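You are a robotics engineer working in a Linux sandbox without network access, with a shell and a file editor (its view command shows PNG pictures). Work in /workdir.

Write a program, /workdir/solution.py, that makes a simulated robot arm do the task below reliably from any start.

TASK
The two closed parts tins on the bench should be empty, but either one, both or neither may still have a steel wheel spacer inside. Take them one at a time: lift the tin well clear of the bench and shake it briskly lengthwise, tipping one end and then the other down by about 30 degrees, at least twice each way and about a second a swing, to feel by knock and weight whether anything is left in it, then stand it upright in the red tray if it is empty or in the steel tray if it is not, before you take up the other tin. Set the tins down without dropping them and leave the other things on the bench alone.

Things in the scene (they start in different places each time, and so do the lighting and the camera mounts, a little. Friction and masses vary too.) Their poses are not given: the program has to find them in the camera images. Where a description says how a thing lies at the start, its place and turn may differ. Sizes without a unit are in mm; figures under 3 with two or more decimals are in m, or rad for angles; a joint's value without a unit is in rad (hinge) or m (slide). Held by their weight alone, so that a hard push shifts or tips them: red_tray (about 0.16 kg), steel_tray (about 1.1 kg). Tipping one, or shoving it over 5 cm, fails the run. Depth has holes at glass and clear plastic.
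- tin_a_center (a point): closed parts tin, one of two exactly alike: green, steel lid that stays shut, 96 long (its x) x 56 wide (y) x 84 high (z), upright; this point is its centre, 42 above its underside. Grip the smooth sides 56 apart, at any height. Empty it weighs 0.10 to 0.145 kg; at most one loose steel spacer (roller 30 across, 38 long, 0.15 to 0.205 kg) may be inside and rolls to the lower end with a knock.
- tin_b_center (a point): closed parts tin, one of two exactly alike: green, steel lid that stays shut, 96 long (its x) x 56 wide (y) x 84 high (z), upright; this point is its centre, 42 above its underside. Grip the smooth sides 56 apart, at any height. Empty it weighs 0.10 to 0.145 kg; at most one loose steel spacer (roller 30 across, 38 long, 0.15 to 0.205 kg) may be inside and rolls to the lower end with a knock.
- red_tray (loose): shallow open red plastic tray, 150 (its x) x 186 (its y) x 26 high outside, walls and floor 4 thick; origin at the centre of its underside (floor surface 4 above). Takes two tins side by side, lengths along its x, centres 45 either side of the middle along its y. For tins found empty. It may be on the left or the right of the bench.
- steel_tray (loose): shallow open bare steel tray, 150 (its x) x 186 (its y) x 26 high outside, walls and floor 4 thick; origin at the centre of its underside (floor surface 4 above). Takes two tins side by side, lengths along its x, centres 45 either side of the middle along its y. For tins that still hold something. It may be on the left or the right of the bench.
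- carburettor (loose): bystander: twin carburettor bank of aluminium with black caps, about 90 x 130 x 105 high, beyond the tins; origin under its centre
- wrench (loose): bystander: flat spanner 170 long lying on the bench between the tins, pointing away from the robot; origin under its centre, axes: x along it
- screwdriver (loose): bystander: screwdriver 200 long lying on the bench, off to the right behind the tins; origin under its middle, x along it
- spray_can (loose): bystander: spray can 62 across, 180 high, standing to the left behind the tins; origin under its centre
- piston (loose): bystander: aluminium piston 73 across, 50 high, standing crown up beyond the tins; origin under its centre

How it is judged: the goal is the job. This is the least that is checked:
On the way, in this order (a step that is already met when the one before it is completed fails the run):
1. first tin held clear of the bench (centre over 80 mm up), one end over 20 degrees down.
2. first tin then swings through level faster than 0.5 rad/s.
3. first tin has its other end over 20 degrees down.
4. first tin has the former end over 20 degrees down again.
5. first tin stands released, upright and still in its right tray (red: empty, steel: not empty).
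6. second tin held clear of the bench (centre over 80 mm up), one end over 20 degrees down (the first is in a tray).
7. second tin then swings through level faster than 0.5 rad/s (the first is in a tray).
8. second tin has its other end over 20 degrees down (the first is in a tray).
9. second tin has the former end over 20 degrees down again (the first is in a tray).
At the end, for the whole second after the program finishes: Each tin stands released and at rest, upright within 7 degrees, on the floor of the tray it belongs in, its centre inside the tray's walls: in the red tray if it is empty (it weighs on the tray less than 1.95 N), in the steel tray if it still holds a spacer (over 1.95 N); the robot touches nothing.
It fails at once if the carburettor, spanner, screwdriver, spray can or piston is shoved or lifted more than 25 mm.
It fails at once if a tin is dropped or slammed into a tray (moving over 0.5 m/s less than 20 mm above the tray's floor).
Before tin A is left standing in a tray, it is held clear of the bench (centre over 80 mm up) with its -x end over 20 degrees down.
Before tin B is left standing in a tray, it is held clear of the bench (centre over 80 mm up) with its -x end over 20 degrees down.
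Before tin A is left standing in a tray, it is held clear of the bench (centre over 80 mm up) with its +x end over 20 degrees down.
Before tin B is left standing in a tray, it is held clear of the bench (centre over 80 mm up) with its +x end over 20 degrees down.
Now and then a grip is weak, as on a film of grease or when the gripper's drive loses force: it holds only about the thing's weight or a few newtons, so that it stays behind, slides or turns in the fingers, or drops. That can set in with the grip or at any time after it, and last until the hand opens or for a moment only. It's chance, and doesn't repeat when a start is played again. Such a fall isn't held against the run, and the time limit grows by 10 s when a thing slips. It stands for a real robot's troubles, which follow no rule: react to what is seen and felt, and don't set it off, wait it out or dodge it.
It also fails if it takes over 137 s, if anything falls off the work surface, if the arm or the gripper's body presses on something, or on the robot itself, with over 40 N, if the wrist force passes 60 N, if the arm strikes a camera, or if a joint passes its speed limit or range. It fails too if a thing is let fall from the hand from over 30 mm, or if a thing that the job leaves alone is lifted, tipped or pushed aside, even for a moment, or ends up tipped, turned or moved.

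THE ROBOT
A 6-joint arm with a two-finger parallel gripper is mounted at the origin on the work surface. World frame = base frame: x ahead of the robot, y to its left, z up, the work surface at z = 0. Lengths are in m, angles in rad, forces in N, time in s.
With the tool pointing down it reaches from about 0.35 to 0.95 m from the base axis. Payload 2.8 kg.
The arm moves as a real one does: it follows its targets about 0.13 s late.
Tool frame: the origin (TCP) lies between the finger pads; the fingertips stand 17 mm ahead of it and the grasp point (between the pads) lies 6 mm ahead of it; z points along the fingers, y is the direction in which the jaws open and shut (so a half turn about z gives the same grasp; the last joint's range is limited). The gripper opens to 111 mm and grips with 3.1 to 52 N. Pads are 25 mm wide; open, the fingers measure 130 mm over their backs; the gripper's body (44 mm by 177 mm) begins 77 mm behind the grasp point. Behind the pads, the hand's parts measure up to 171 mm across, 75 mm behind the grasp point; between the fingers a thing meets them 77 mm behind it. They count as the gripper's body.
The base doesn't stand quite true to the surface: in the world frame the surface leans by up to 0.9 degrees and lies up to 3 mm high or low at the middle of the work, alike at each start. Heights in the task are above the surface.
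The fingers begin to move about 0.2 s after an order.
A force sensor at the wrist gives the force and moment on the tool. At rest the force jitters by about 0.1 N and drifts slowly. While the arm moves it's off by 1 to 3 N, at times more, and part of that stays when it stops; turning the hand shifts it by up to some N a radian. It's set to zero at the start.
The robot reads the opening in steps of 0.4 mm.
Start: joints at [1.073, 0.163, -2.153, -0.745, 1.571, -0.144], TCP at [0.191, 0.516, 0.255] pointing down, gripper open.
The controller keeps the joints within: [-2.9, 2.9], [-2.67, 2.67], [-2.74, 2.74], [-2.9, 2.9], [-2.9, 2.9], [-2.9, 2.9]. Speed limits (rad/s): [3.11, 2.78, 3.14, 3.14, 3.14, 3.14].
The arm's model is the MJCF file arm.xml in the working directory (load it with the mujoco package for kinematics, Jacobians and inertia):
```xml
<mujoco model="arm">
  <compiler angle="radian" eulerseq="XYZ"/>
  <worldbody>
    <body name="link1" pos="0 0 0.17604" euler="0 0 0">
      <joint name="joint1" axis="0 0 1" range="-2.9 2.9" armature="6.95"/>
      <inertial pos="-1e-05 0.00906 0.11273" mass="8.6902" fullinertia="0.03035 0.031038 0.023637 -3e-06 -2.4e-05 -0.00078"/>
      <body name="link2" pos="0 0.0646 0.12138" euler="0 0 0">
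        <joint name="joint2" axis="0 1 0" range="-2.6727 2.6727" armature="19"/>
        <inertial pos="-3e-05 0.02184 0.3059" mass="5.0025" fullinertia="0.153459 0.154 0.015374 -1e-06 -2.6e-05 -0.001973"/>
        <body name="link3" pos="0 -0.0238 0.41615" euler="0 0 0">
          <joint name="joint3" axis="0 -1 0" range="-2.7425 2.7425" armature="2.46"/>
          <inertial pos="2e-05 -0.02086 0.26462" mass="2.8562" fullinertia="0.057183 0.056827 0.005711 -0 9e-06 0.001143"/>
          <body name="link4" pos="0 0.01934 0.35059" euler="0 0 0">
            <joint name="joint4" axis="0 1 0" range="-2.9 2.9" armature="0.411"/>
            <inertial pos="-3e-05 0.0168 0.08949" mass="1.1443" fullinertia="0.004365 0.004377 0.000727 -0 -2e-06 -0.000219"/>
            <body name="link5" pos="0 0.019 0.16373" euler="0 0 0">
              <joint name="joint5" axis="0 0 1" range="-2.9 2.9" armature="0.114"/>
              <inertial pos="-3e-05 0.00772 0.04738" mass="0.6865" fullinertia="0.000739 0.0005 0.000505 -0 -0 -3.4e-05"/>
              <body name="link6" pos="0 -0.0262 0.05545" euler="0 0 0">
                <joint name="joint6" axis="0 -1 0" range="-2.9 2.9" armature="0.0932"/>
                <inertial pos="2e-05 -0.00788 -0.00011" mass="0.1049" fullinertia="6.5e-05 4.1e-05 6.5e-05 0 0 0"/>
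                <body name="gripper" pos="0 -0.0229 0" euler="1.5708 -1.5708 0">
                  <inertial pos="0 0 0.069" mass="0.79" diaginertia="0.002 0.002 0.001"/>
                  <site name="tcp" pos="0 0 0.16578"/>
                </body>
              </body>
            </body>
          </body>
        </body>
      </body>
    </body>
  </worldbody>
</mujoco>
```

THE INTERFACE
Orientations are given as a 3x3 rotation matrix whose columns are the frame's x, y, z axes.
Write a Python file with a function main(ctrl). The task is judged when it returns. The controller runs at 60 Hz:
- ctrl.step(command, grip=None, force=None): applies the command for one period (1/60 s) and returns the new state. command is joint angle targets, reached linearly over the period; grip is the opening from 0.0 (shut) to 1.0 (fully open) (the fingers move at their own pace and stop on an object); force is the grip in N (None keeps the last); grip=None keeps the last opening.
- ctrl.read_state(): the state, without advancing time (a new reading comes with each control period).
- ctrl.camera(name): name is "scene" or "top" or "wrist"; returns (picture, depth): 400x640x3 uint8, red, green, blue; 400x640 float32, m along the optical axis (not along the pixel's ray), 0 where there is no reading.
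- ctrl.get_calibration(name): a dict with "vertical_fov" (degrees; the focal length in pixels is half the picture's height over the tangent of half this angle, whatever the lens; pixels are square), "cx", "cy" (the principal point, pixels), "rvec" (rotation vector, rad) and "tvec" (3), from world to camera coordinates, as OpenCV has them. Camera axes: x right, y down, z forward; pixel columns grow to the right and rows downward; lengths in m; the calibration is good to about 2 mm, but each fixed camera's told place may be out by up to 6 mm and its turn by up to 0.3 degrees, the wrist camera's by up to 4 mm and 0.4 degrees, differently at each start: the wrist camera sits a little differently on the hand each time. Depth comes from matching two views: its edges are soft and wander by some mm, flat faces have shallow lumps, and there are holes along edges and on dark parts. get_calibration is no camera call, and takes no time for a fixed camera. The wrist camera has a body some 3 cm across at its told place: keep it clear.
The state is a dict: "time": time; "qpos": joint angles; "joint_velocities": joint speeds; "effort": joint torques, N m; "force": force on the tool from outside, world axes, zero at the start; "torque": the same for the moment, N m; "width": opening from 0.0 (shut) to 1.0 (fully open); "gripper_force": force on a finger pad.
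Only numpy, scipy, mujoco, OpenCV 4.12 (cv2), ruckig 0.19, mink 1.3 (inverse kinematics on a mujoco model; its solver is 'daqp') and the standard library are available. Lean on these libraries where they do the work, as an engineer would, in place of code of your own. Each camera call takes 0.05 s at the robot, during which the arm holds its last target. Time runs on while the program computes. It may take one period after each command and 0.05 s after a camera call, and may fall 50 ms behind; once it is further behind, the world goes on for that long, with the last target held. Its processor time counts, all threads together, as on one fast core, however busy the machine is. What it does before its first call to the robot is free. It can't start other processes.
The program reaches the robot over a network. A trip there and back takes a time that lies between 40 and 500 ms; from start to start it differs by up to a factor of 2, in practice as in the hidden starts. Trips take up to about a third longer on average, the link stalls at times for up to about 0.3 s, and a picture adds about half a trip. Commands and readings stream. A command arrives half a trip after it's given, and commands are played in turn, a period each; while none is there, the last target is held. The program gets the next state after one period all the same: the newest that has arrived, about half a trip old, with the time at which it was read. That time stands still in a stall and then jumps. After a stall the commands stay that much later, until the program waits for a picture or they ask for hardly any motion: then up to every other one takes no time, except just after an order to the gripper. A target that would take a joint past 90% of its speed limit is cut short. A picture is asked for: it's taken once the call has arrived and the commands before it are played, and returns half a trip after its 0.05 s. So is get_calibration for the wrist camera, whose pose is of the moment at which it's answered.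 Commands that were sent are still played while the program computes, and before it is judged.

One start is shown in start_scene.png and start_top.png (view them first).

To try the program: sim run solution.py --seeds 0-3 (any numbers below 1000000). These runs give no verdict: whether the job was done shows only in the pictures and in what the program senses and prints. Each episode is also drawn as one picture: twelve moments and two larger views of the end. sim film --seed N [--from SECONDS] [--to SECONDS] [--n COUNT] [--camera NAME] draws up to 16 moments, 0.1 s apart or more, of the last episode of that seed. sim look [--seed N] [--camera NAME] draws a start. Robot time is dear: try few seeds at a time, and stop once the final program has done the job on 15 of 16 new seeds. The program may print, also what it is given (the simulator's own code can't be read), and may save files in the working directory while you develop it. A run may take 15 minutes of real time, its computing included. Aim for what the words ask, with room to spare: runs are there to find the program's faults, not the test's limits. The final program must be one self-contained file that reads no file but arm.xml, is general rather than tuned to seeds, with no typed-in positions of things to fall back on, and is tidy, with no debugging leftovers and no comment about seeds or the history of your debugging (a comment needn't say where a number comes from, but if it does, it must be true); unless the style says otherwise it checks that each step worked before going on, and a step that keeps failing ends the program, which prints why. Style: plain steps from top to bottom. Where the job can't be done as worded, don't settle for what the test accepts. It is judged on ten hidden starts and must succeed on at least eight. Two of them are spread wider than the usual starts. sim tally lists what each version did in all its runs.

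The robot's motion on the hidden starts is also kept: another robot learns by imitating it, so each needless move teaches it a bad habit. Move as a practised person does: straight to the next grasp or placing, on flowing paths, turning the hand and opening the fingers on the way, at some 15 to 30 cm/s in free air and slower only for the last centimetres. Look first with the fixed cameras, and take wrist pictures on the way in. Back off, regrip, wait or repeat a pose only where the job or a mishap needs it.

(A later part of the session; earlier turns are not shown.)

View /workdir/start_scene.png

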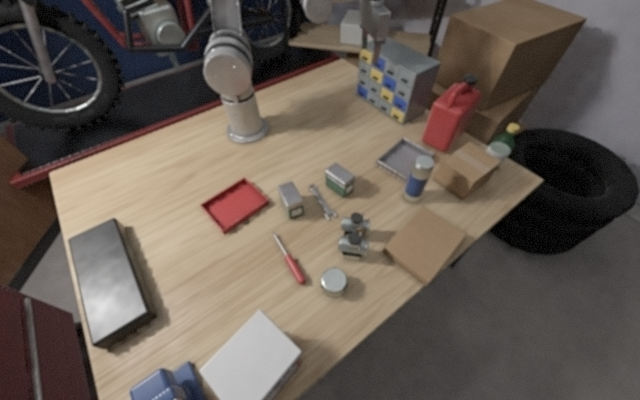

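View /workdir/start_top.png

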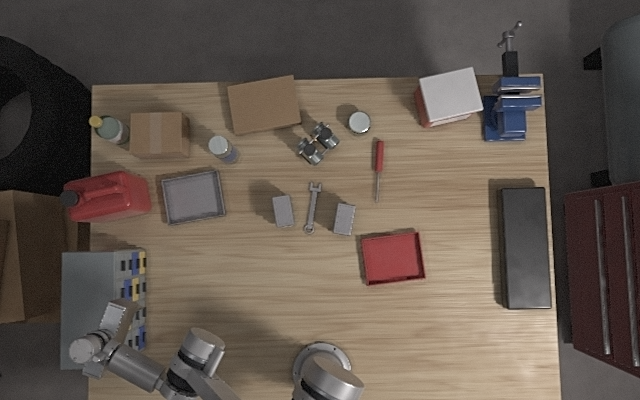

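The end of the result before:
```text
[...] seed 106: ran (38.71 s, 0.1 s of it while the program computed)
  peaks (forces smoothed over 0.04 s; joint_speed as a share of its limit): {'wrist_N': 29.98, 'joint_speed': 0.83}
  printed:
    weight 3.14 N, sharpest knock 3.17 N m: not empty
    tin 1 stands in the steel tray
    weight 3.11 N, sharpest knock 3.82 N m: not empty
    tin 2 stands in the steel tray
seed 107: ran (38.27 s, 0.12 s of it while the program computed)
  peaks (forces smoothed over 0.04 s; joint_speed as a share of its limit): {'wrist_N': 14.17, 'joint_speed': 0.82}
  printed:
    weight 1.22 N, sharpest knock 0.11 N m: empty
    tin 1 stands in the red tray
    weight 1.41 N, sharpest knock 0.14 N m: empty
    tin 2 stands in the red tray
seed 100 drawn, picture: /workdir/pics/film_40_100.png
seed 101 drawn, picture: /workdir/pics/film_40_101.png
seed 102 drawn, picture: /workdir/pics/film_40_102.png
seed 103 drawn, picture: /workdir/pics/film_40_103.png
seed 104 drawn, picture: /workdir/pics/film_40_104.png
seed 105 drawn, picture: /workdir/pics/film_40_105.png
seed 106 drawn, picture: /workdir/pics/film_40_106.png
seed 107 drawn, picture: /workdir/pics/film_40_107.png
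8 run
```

```bash
cd /workdir; sim run solution.py --seeds 108-115 | grep -v drawn; cat > dev/ends.py <<'E'
import cv2,glob,numpy as np
for k,a in enumerate((100,108)):
  o=[]
  for s in range(a,a+8):
    im=cv2.imread(glob.glob(f'pics/film_*_{s}.png')[-1]); l=cv2.resize(im[675:,:600],(400,300)); t=cv2.resize(im[755:1020,660:1110],(510,300))
    o.append(cv2.putText(np.hstack([l,t]),str(s),(5,25),0,.9,(0,255,255),2))
  cv2.imwrite(f'dev/m{k}.png',np.vstack([np.hstack(o[i:i+2]) for i in range(0,8,2)]))
E
python dev/ends.py
```

View /workdir/dev/m0.png

View /workdir/dev/m1.png

```text
seed 108: ran (35.98 s, 0.1 s of it while the program computed)
  peaks (forces smoothed over 0.04 s; joint_speed as a share of its limit): {'wrist_N': 12.67, 'joint_speed': 0.81}
  printed:
    weight 2.87 N, sharpest knock 2.66 N m: not empty
    tin 1 stands in the steel tray
    weight 1.32 N, sharpest knock 0.13 N m: empty
    tin 2 stands in the red tray
seed 109: ran (37.73 s, 0.11 s of it while the program computed)
  peaks (forces smoothed over 0.04 s; joint_speed as a share of its limit): {'wrist_N': 9.96, 'joint_speed': 0.8}
  printed:
    weight 0.96 N, sharpest knock 0.08 N m: empty
    tin 1 stands in the red tray
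    weight 3.11 N, sharpest knock 3.02 N m: not empty
    tin 2 stands in the steel tray
seed 110: ran (36.71 s, 0.1 s of it while the program computed)
  peaks (forces smoothed over 0.04 s; joint_speed as a share of its limit): {'wrist_N': 8.0, 'joint_speed': 0.81}
  printed:
    weight 3.17 N, sharpest knock 1.74 N m: not empty
    tin 1 stands in the steel tray
    weight 3.17 N, sharpest knock 3.36 N m: not empty
    tin 2 stands in the steel tray
seed 111: ran (34.13 s, 0.08 s of it while the program computed)
  peaks (forces smoothed over 0.04 s; joint_speed as a share of its limit): {'wrist_N': 23.67, 'joint_speed': 0.79}
  printed:
    weight 1.32 N, sharpest knock 0.12 N m: empty
    tin 1 stands in the red tray
    weight 3.43 N, sharpest knock 3.19 N m: not empty
    tin 2 stands in the steel tray
seed 112: ran (38.42 s, 0.08 s of it while the program computed)
  peaks (forces smoothed over 0.04 s; joint_speed as a share of its limit): {'wrist_N': 19.67, 'joint_speed': 0.81}
  printed:
    weight 1.33 N, sharpest knock 0.13 N m: empty
    tin 1 stands in the red tray
    weight 0.85 N, sharpest knock 0.11 N m: empty
    tin 2 stands in the red tray
seed 113: ran (37.29 s, 0.12 s of it while the program computed)
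  peaks (forces smoothed over 0.04 s; joint_speed as a share of its limit): {'wrist_N': 12.67, 'joint_speed': 0.82}
  printed:
    weight 1.27 N, sharpest knock 0.16 N m: empty
    tin 1 stands in the red tray
    weight 1.28 N, sharpest knock 0.15 N m: empty
    tin 2 stands in the red tray
seed 114: ran (36.63 s, 0.07 s of it while the program computed)
  peaks (forces smoothed over 0.04 s; joint_speed as a share of its limit): {'wrist_N': 17.93, 'joint_speed': 0.83}
  printed:
    weight 1.42 N, sharpest knock 0.11 N m: empty
    tin 1 stands in the red tray
    weight 3.48 N, sharpest knock 2.34 N m: not empty
    tin 2 stands in the steel tray
seed 115: ran (34.66 s, 0.11 s of it while the program computed)
  peaks (forces smoothed over 0.04 s; joint_speed as a share of its limit): {'wrist_N': 8.21, 'joint_speed': 0.82}
  printed:
    weight 1.04 N, sharpest knock 0.10 N m: empty
    tin 1 stands in the red tray
    weight 3.50 N, sharpest knock 1.60 N m: not empty
    tin 2 stands in the steel tray
8 run
```

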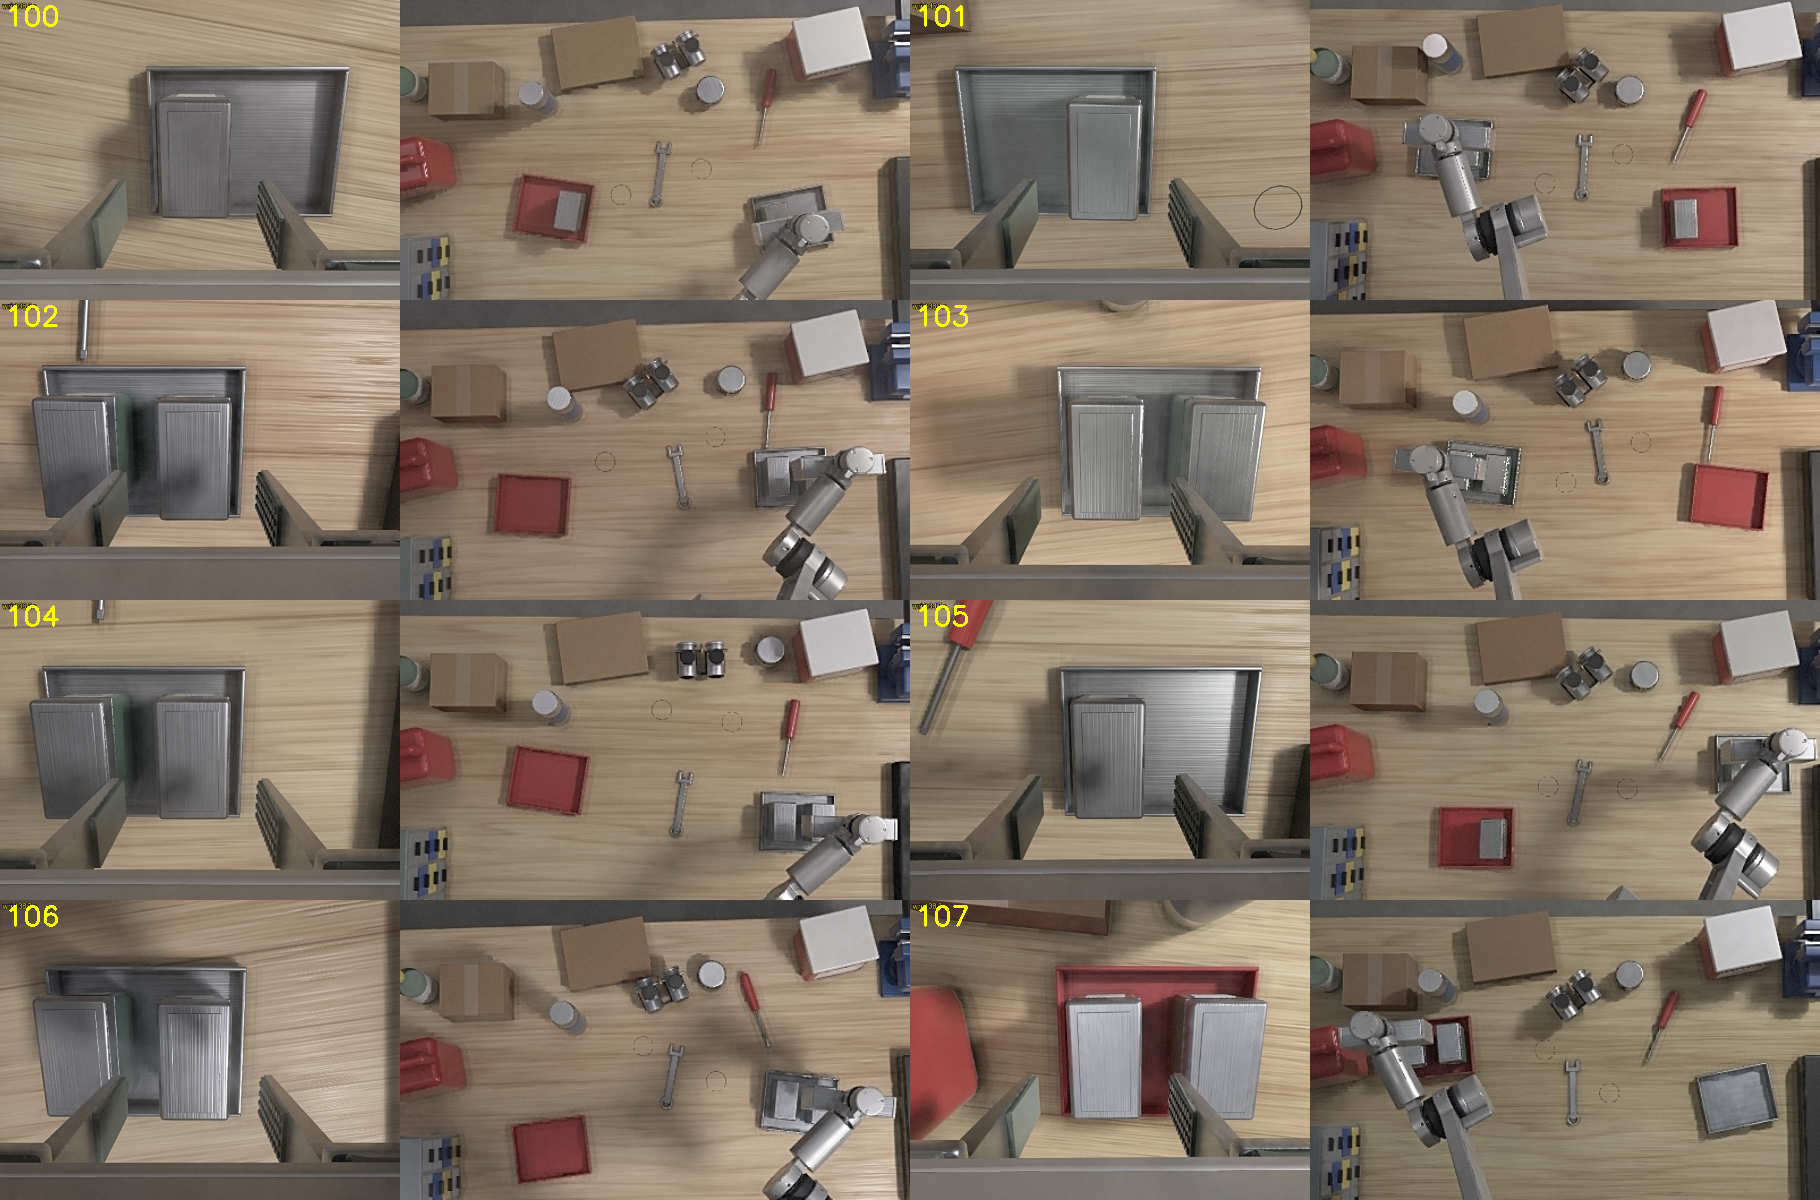

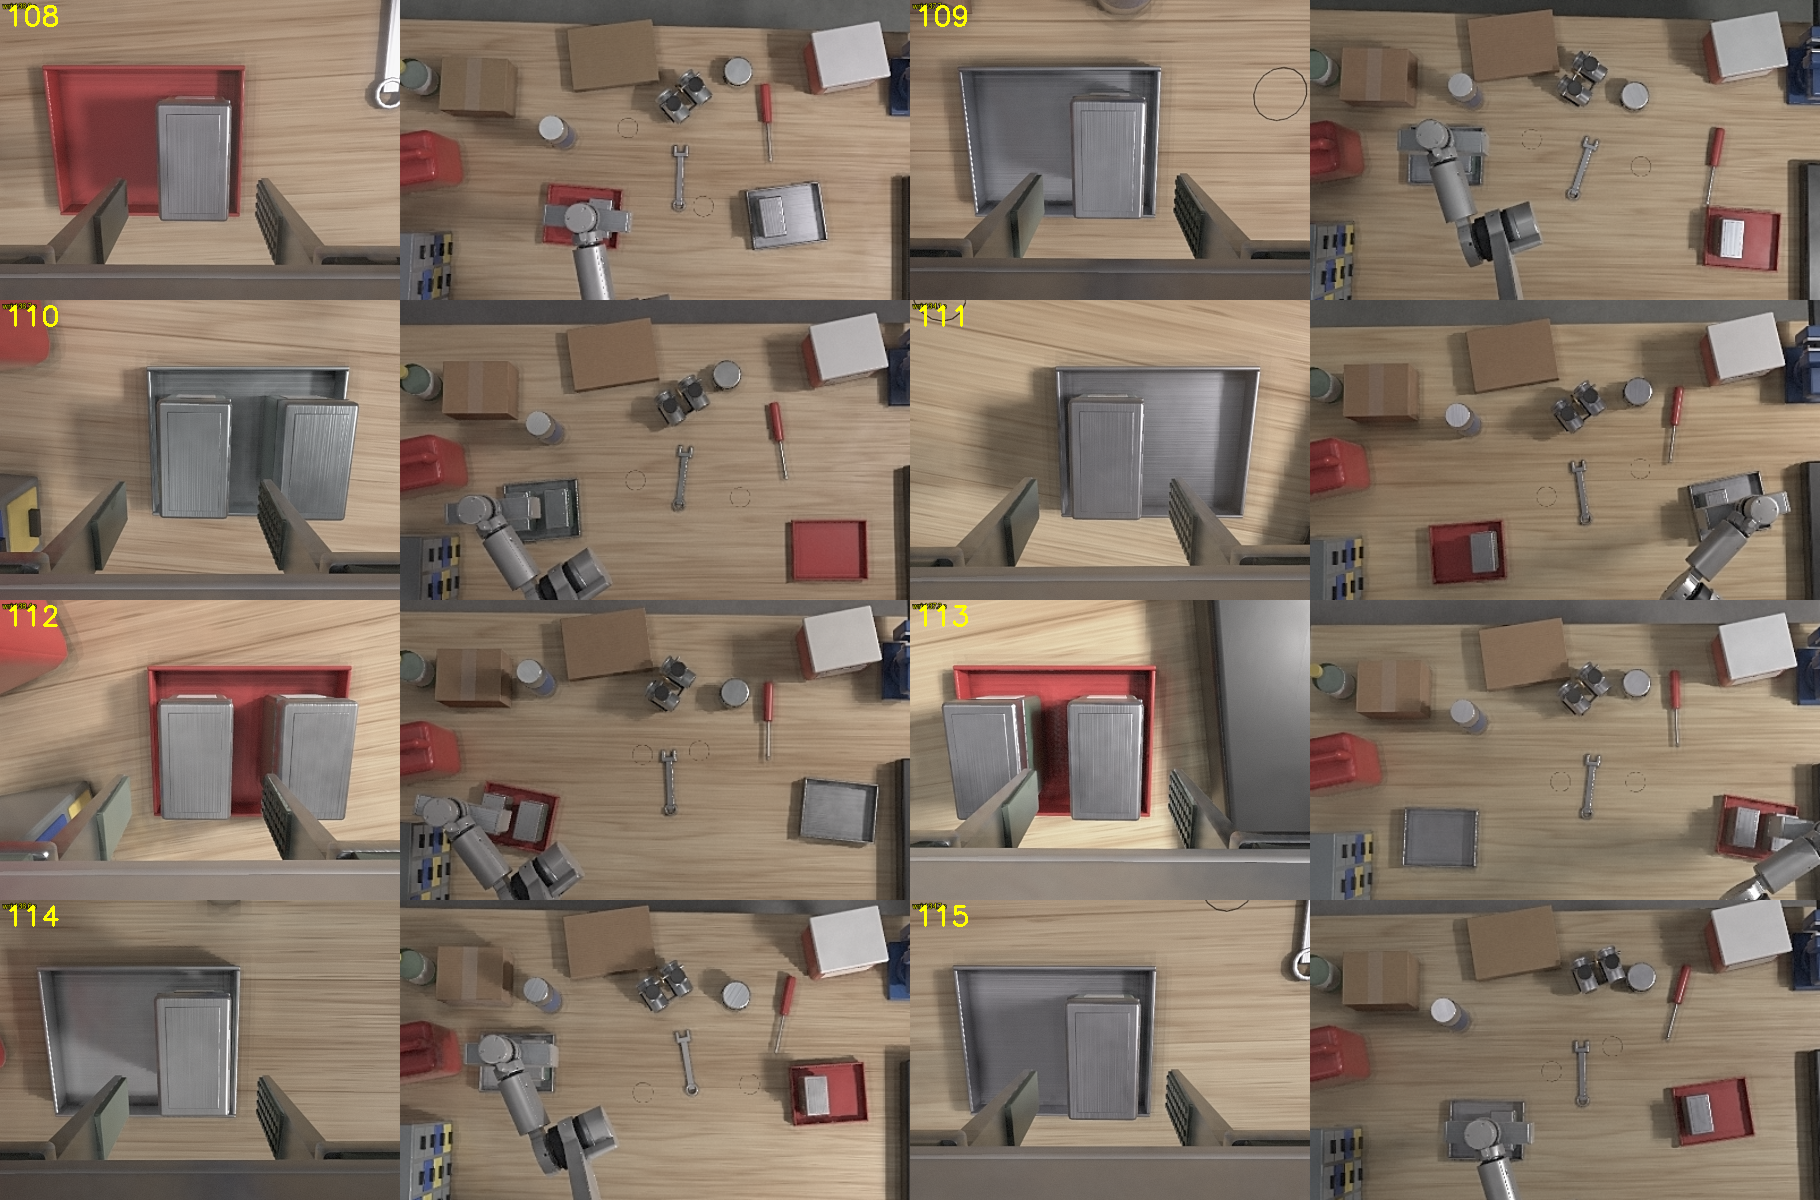

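```bash
cd /workdir; sim film --seed 101 --from 5 --to 20 --n 16 --camera scene; sim tally | tail -30; grep -n "DBG\|seed" solution.py
```

View /workdir/pics/part_3_101.png

```text
picture: /workdir/pics/part_3_101.png
versions 1-20: 21 runs
version 21, dev/r_1.py: 1 runs, on seeds 1; peak wrist force 14 N, highest fall 130 mm, largest shift of a thing to be left alone 286 mm
version 22, dev/r_2.py: 1 runs, on seeds 2; peak wrist force 12 N, highest fall 130 mm, largest shift of a thing to be left alone 124 mm
version 23, dev/r_18.py: 1 runs, on seeds 18; peak wrist force 21 N, highest fall 71 mm, largest shift of a thing to be left alone 506 mm
version 24, dev/r_4.py: 1 runs, on seeds 4; peak wrist force 17 N, highest fall 94 mm, largest shift of a thing to be left alone 0 mm
version 25, dev/r_2.py: 1 runs, on seeds 2; peak wrist force 62 N, highest fall 118 mm, largest shift of a thing to be left alone 134 mm
version 26, dev/r_34.py: 1 runs, on seeds 34; peak wrist force 29 N, highest fall 162 mm, largest shift of a thing to be left alone 424 mm
version 27, dev/r_12.py: 1 runs, on seeds 12; peak wrist force 14 N, highest fall 59 mm, largest shift of a thing to be left alone 565 mm
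version 28, dev/r_5.py: 1 runs, on seeds 5; peak wrist force 13 N, highest fall 47 mm, largest shift of a thing to be left alone 0 mm
version 29, dev/r_2.py: 1 runs, on seeds 2; peak wrist force 14 N, highest fall 128 mm, largest shift of a thing to be left alone 182 mm
version 30, dev/r_6.py: 1 runs, on seeds 6; peak wrist force 22 N, highest fall 103 mm, largest shift of a thing to be left alone 458 mm
version 31, dev/r_47.py: 1 runs, on seeds 47; peak wrist force 25 N, highest fall 124 mm, largest shift of a thing to be left alone 298 mm
version 32, solution.py as it stands: 16 runs, on seeds 100-115; peak wrist force 30 N, highest fall 5 mm, largest shift of a thing to be left alone 560 mm
```

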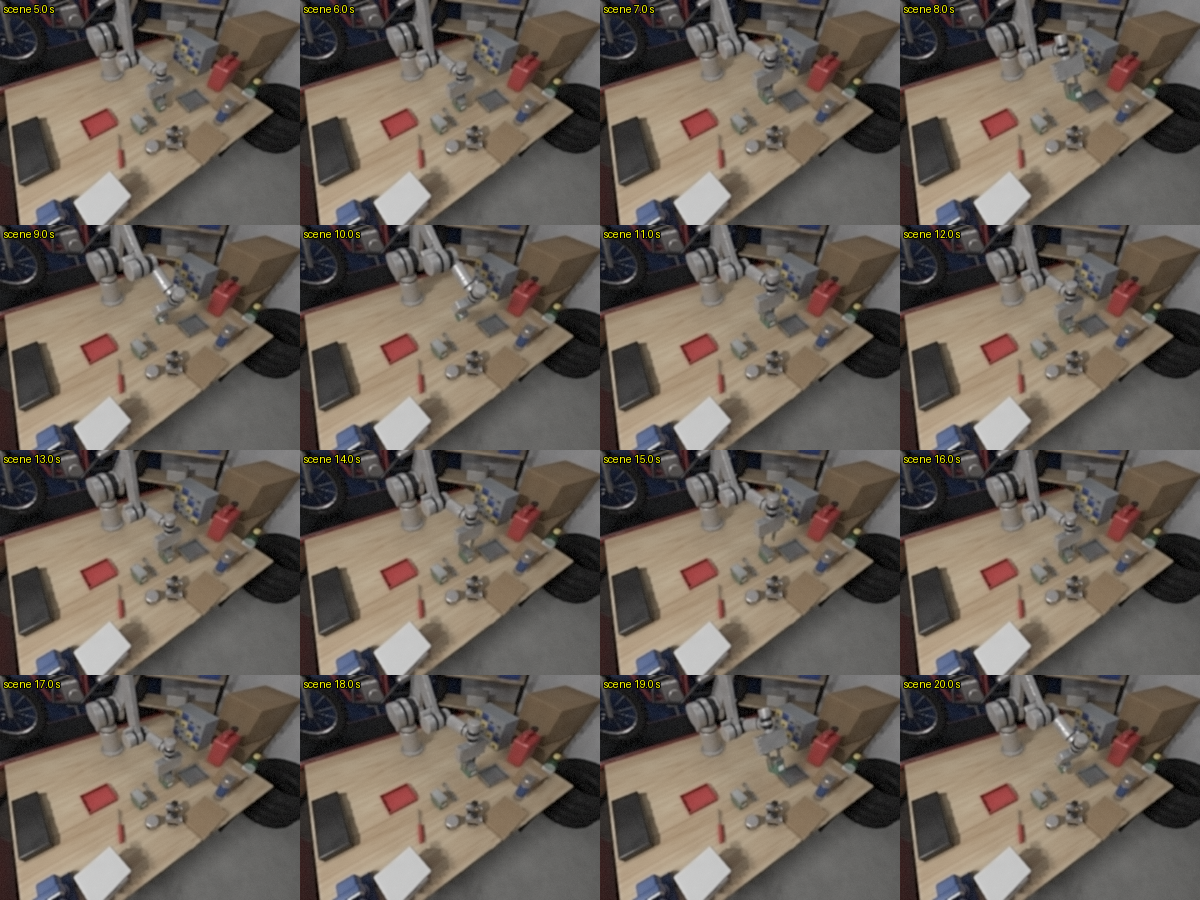

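```bash
cd /workdir; for s in $(seq 100 115); do sim look --seed $s --camera top; done | sed 's/picture: //' > dev/looks.txt; python - <<'E'
import cv2,glob,numpy as np
o=[]
for s,f in zip(range(100,116),open('dev/looks.txt').read().split()):
    a=cv2.imread(f); b=cv2.imread(glob.glob(f'pics/film_*_{s}.png')[-1])[675:,600:]
    d=cv2.SIFT_create(); ka,da=d.detectAndCompute(a,None); kb,db=d.detectAndCompute(b,None)
    m=[x for x,y in cv2.BFMatcher().knnMatch(db,da,k=2) if x.distance<.75*y.distance]
    H,_=cv2.findHomography(np.float32([kb[x.queryIdx].pt for x in m]),np.float32([ka[x.trainIdx].pt for x in m]),cv2.RANSAC,2)
    b=cv2.warpPerspective(b,H,(640,400)); g=lambda i:cv2.equalizeHist(cv2.cvtColor(i[70:300,90:490],cv2.COLOR_BGR2GRAY))
    n=lambda i:(lambda x:np.clip((x-x.mean())/x.std()*45+140,0,255).astype('u1'))(cv2.cvtColor(i[70:300,90:490],cv2.COLOR_BGR2GRAY).astype('f4'))
    o.append(cv2.putText(np.dstack([n(a),n(a),n(b)]).copy(),str(s),(5,20),0,.6,(0,255,255),2))
cv2.imwrite('dev/m.png',np.vstack([np.hstack(o[i:i+4]) for i in range(0,16,4)]))
E
```

View /workdir/dev/m.png

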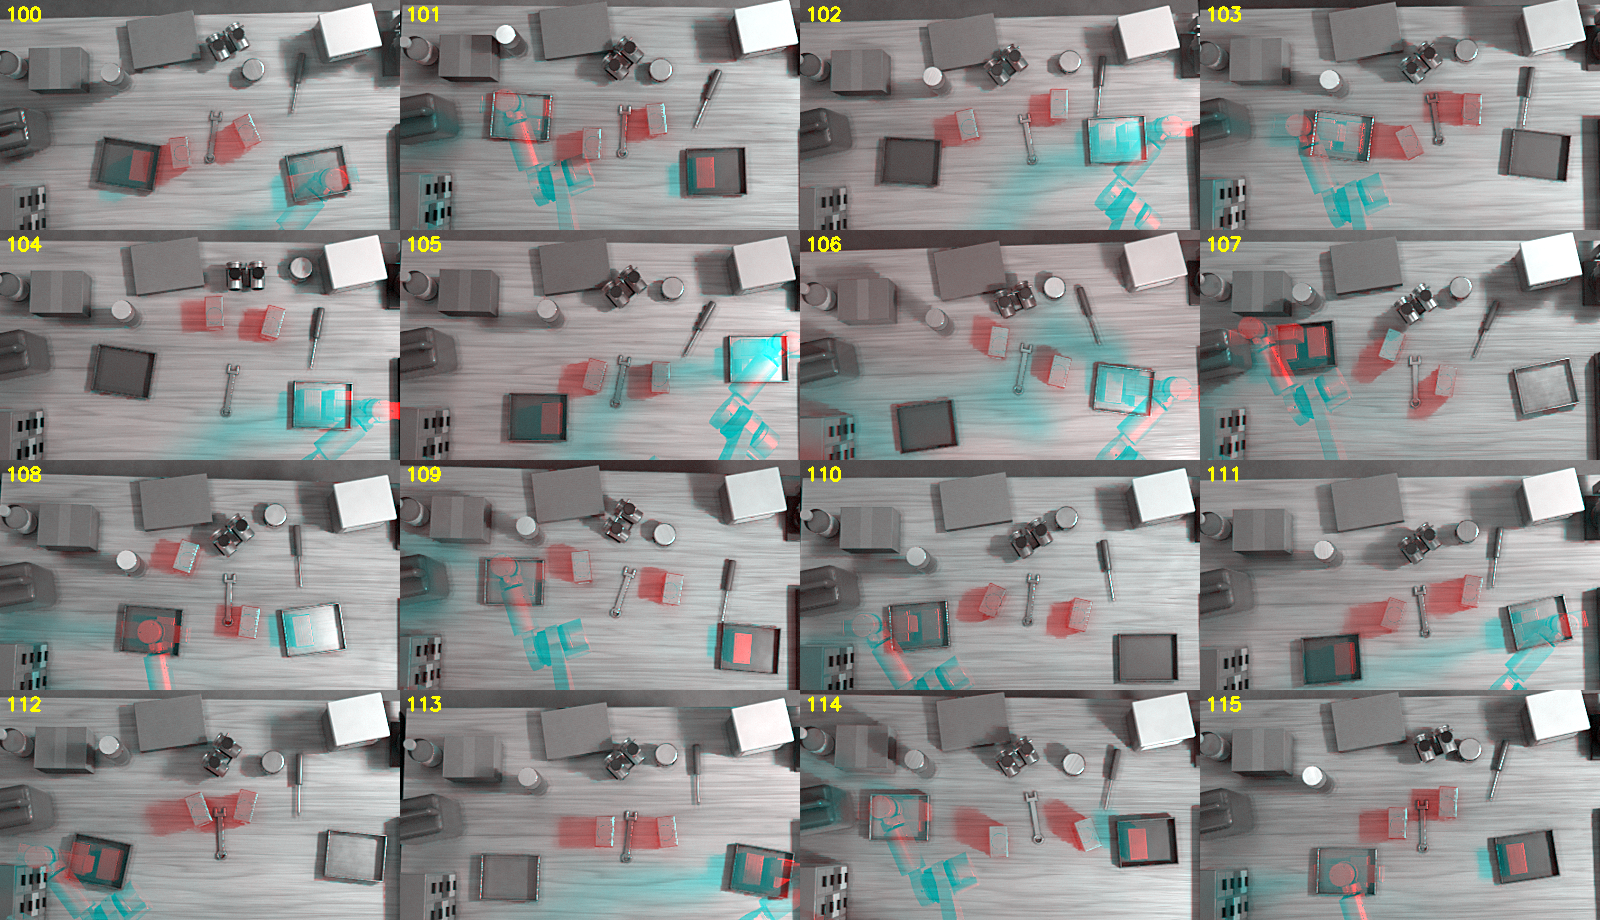

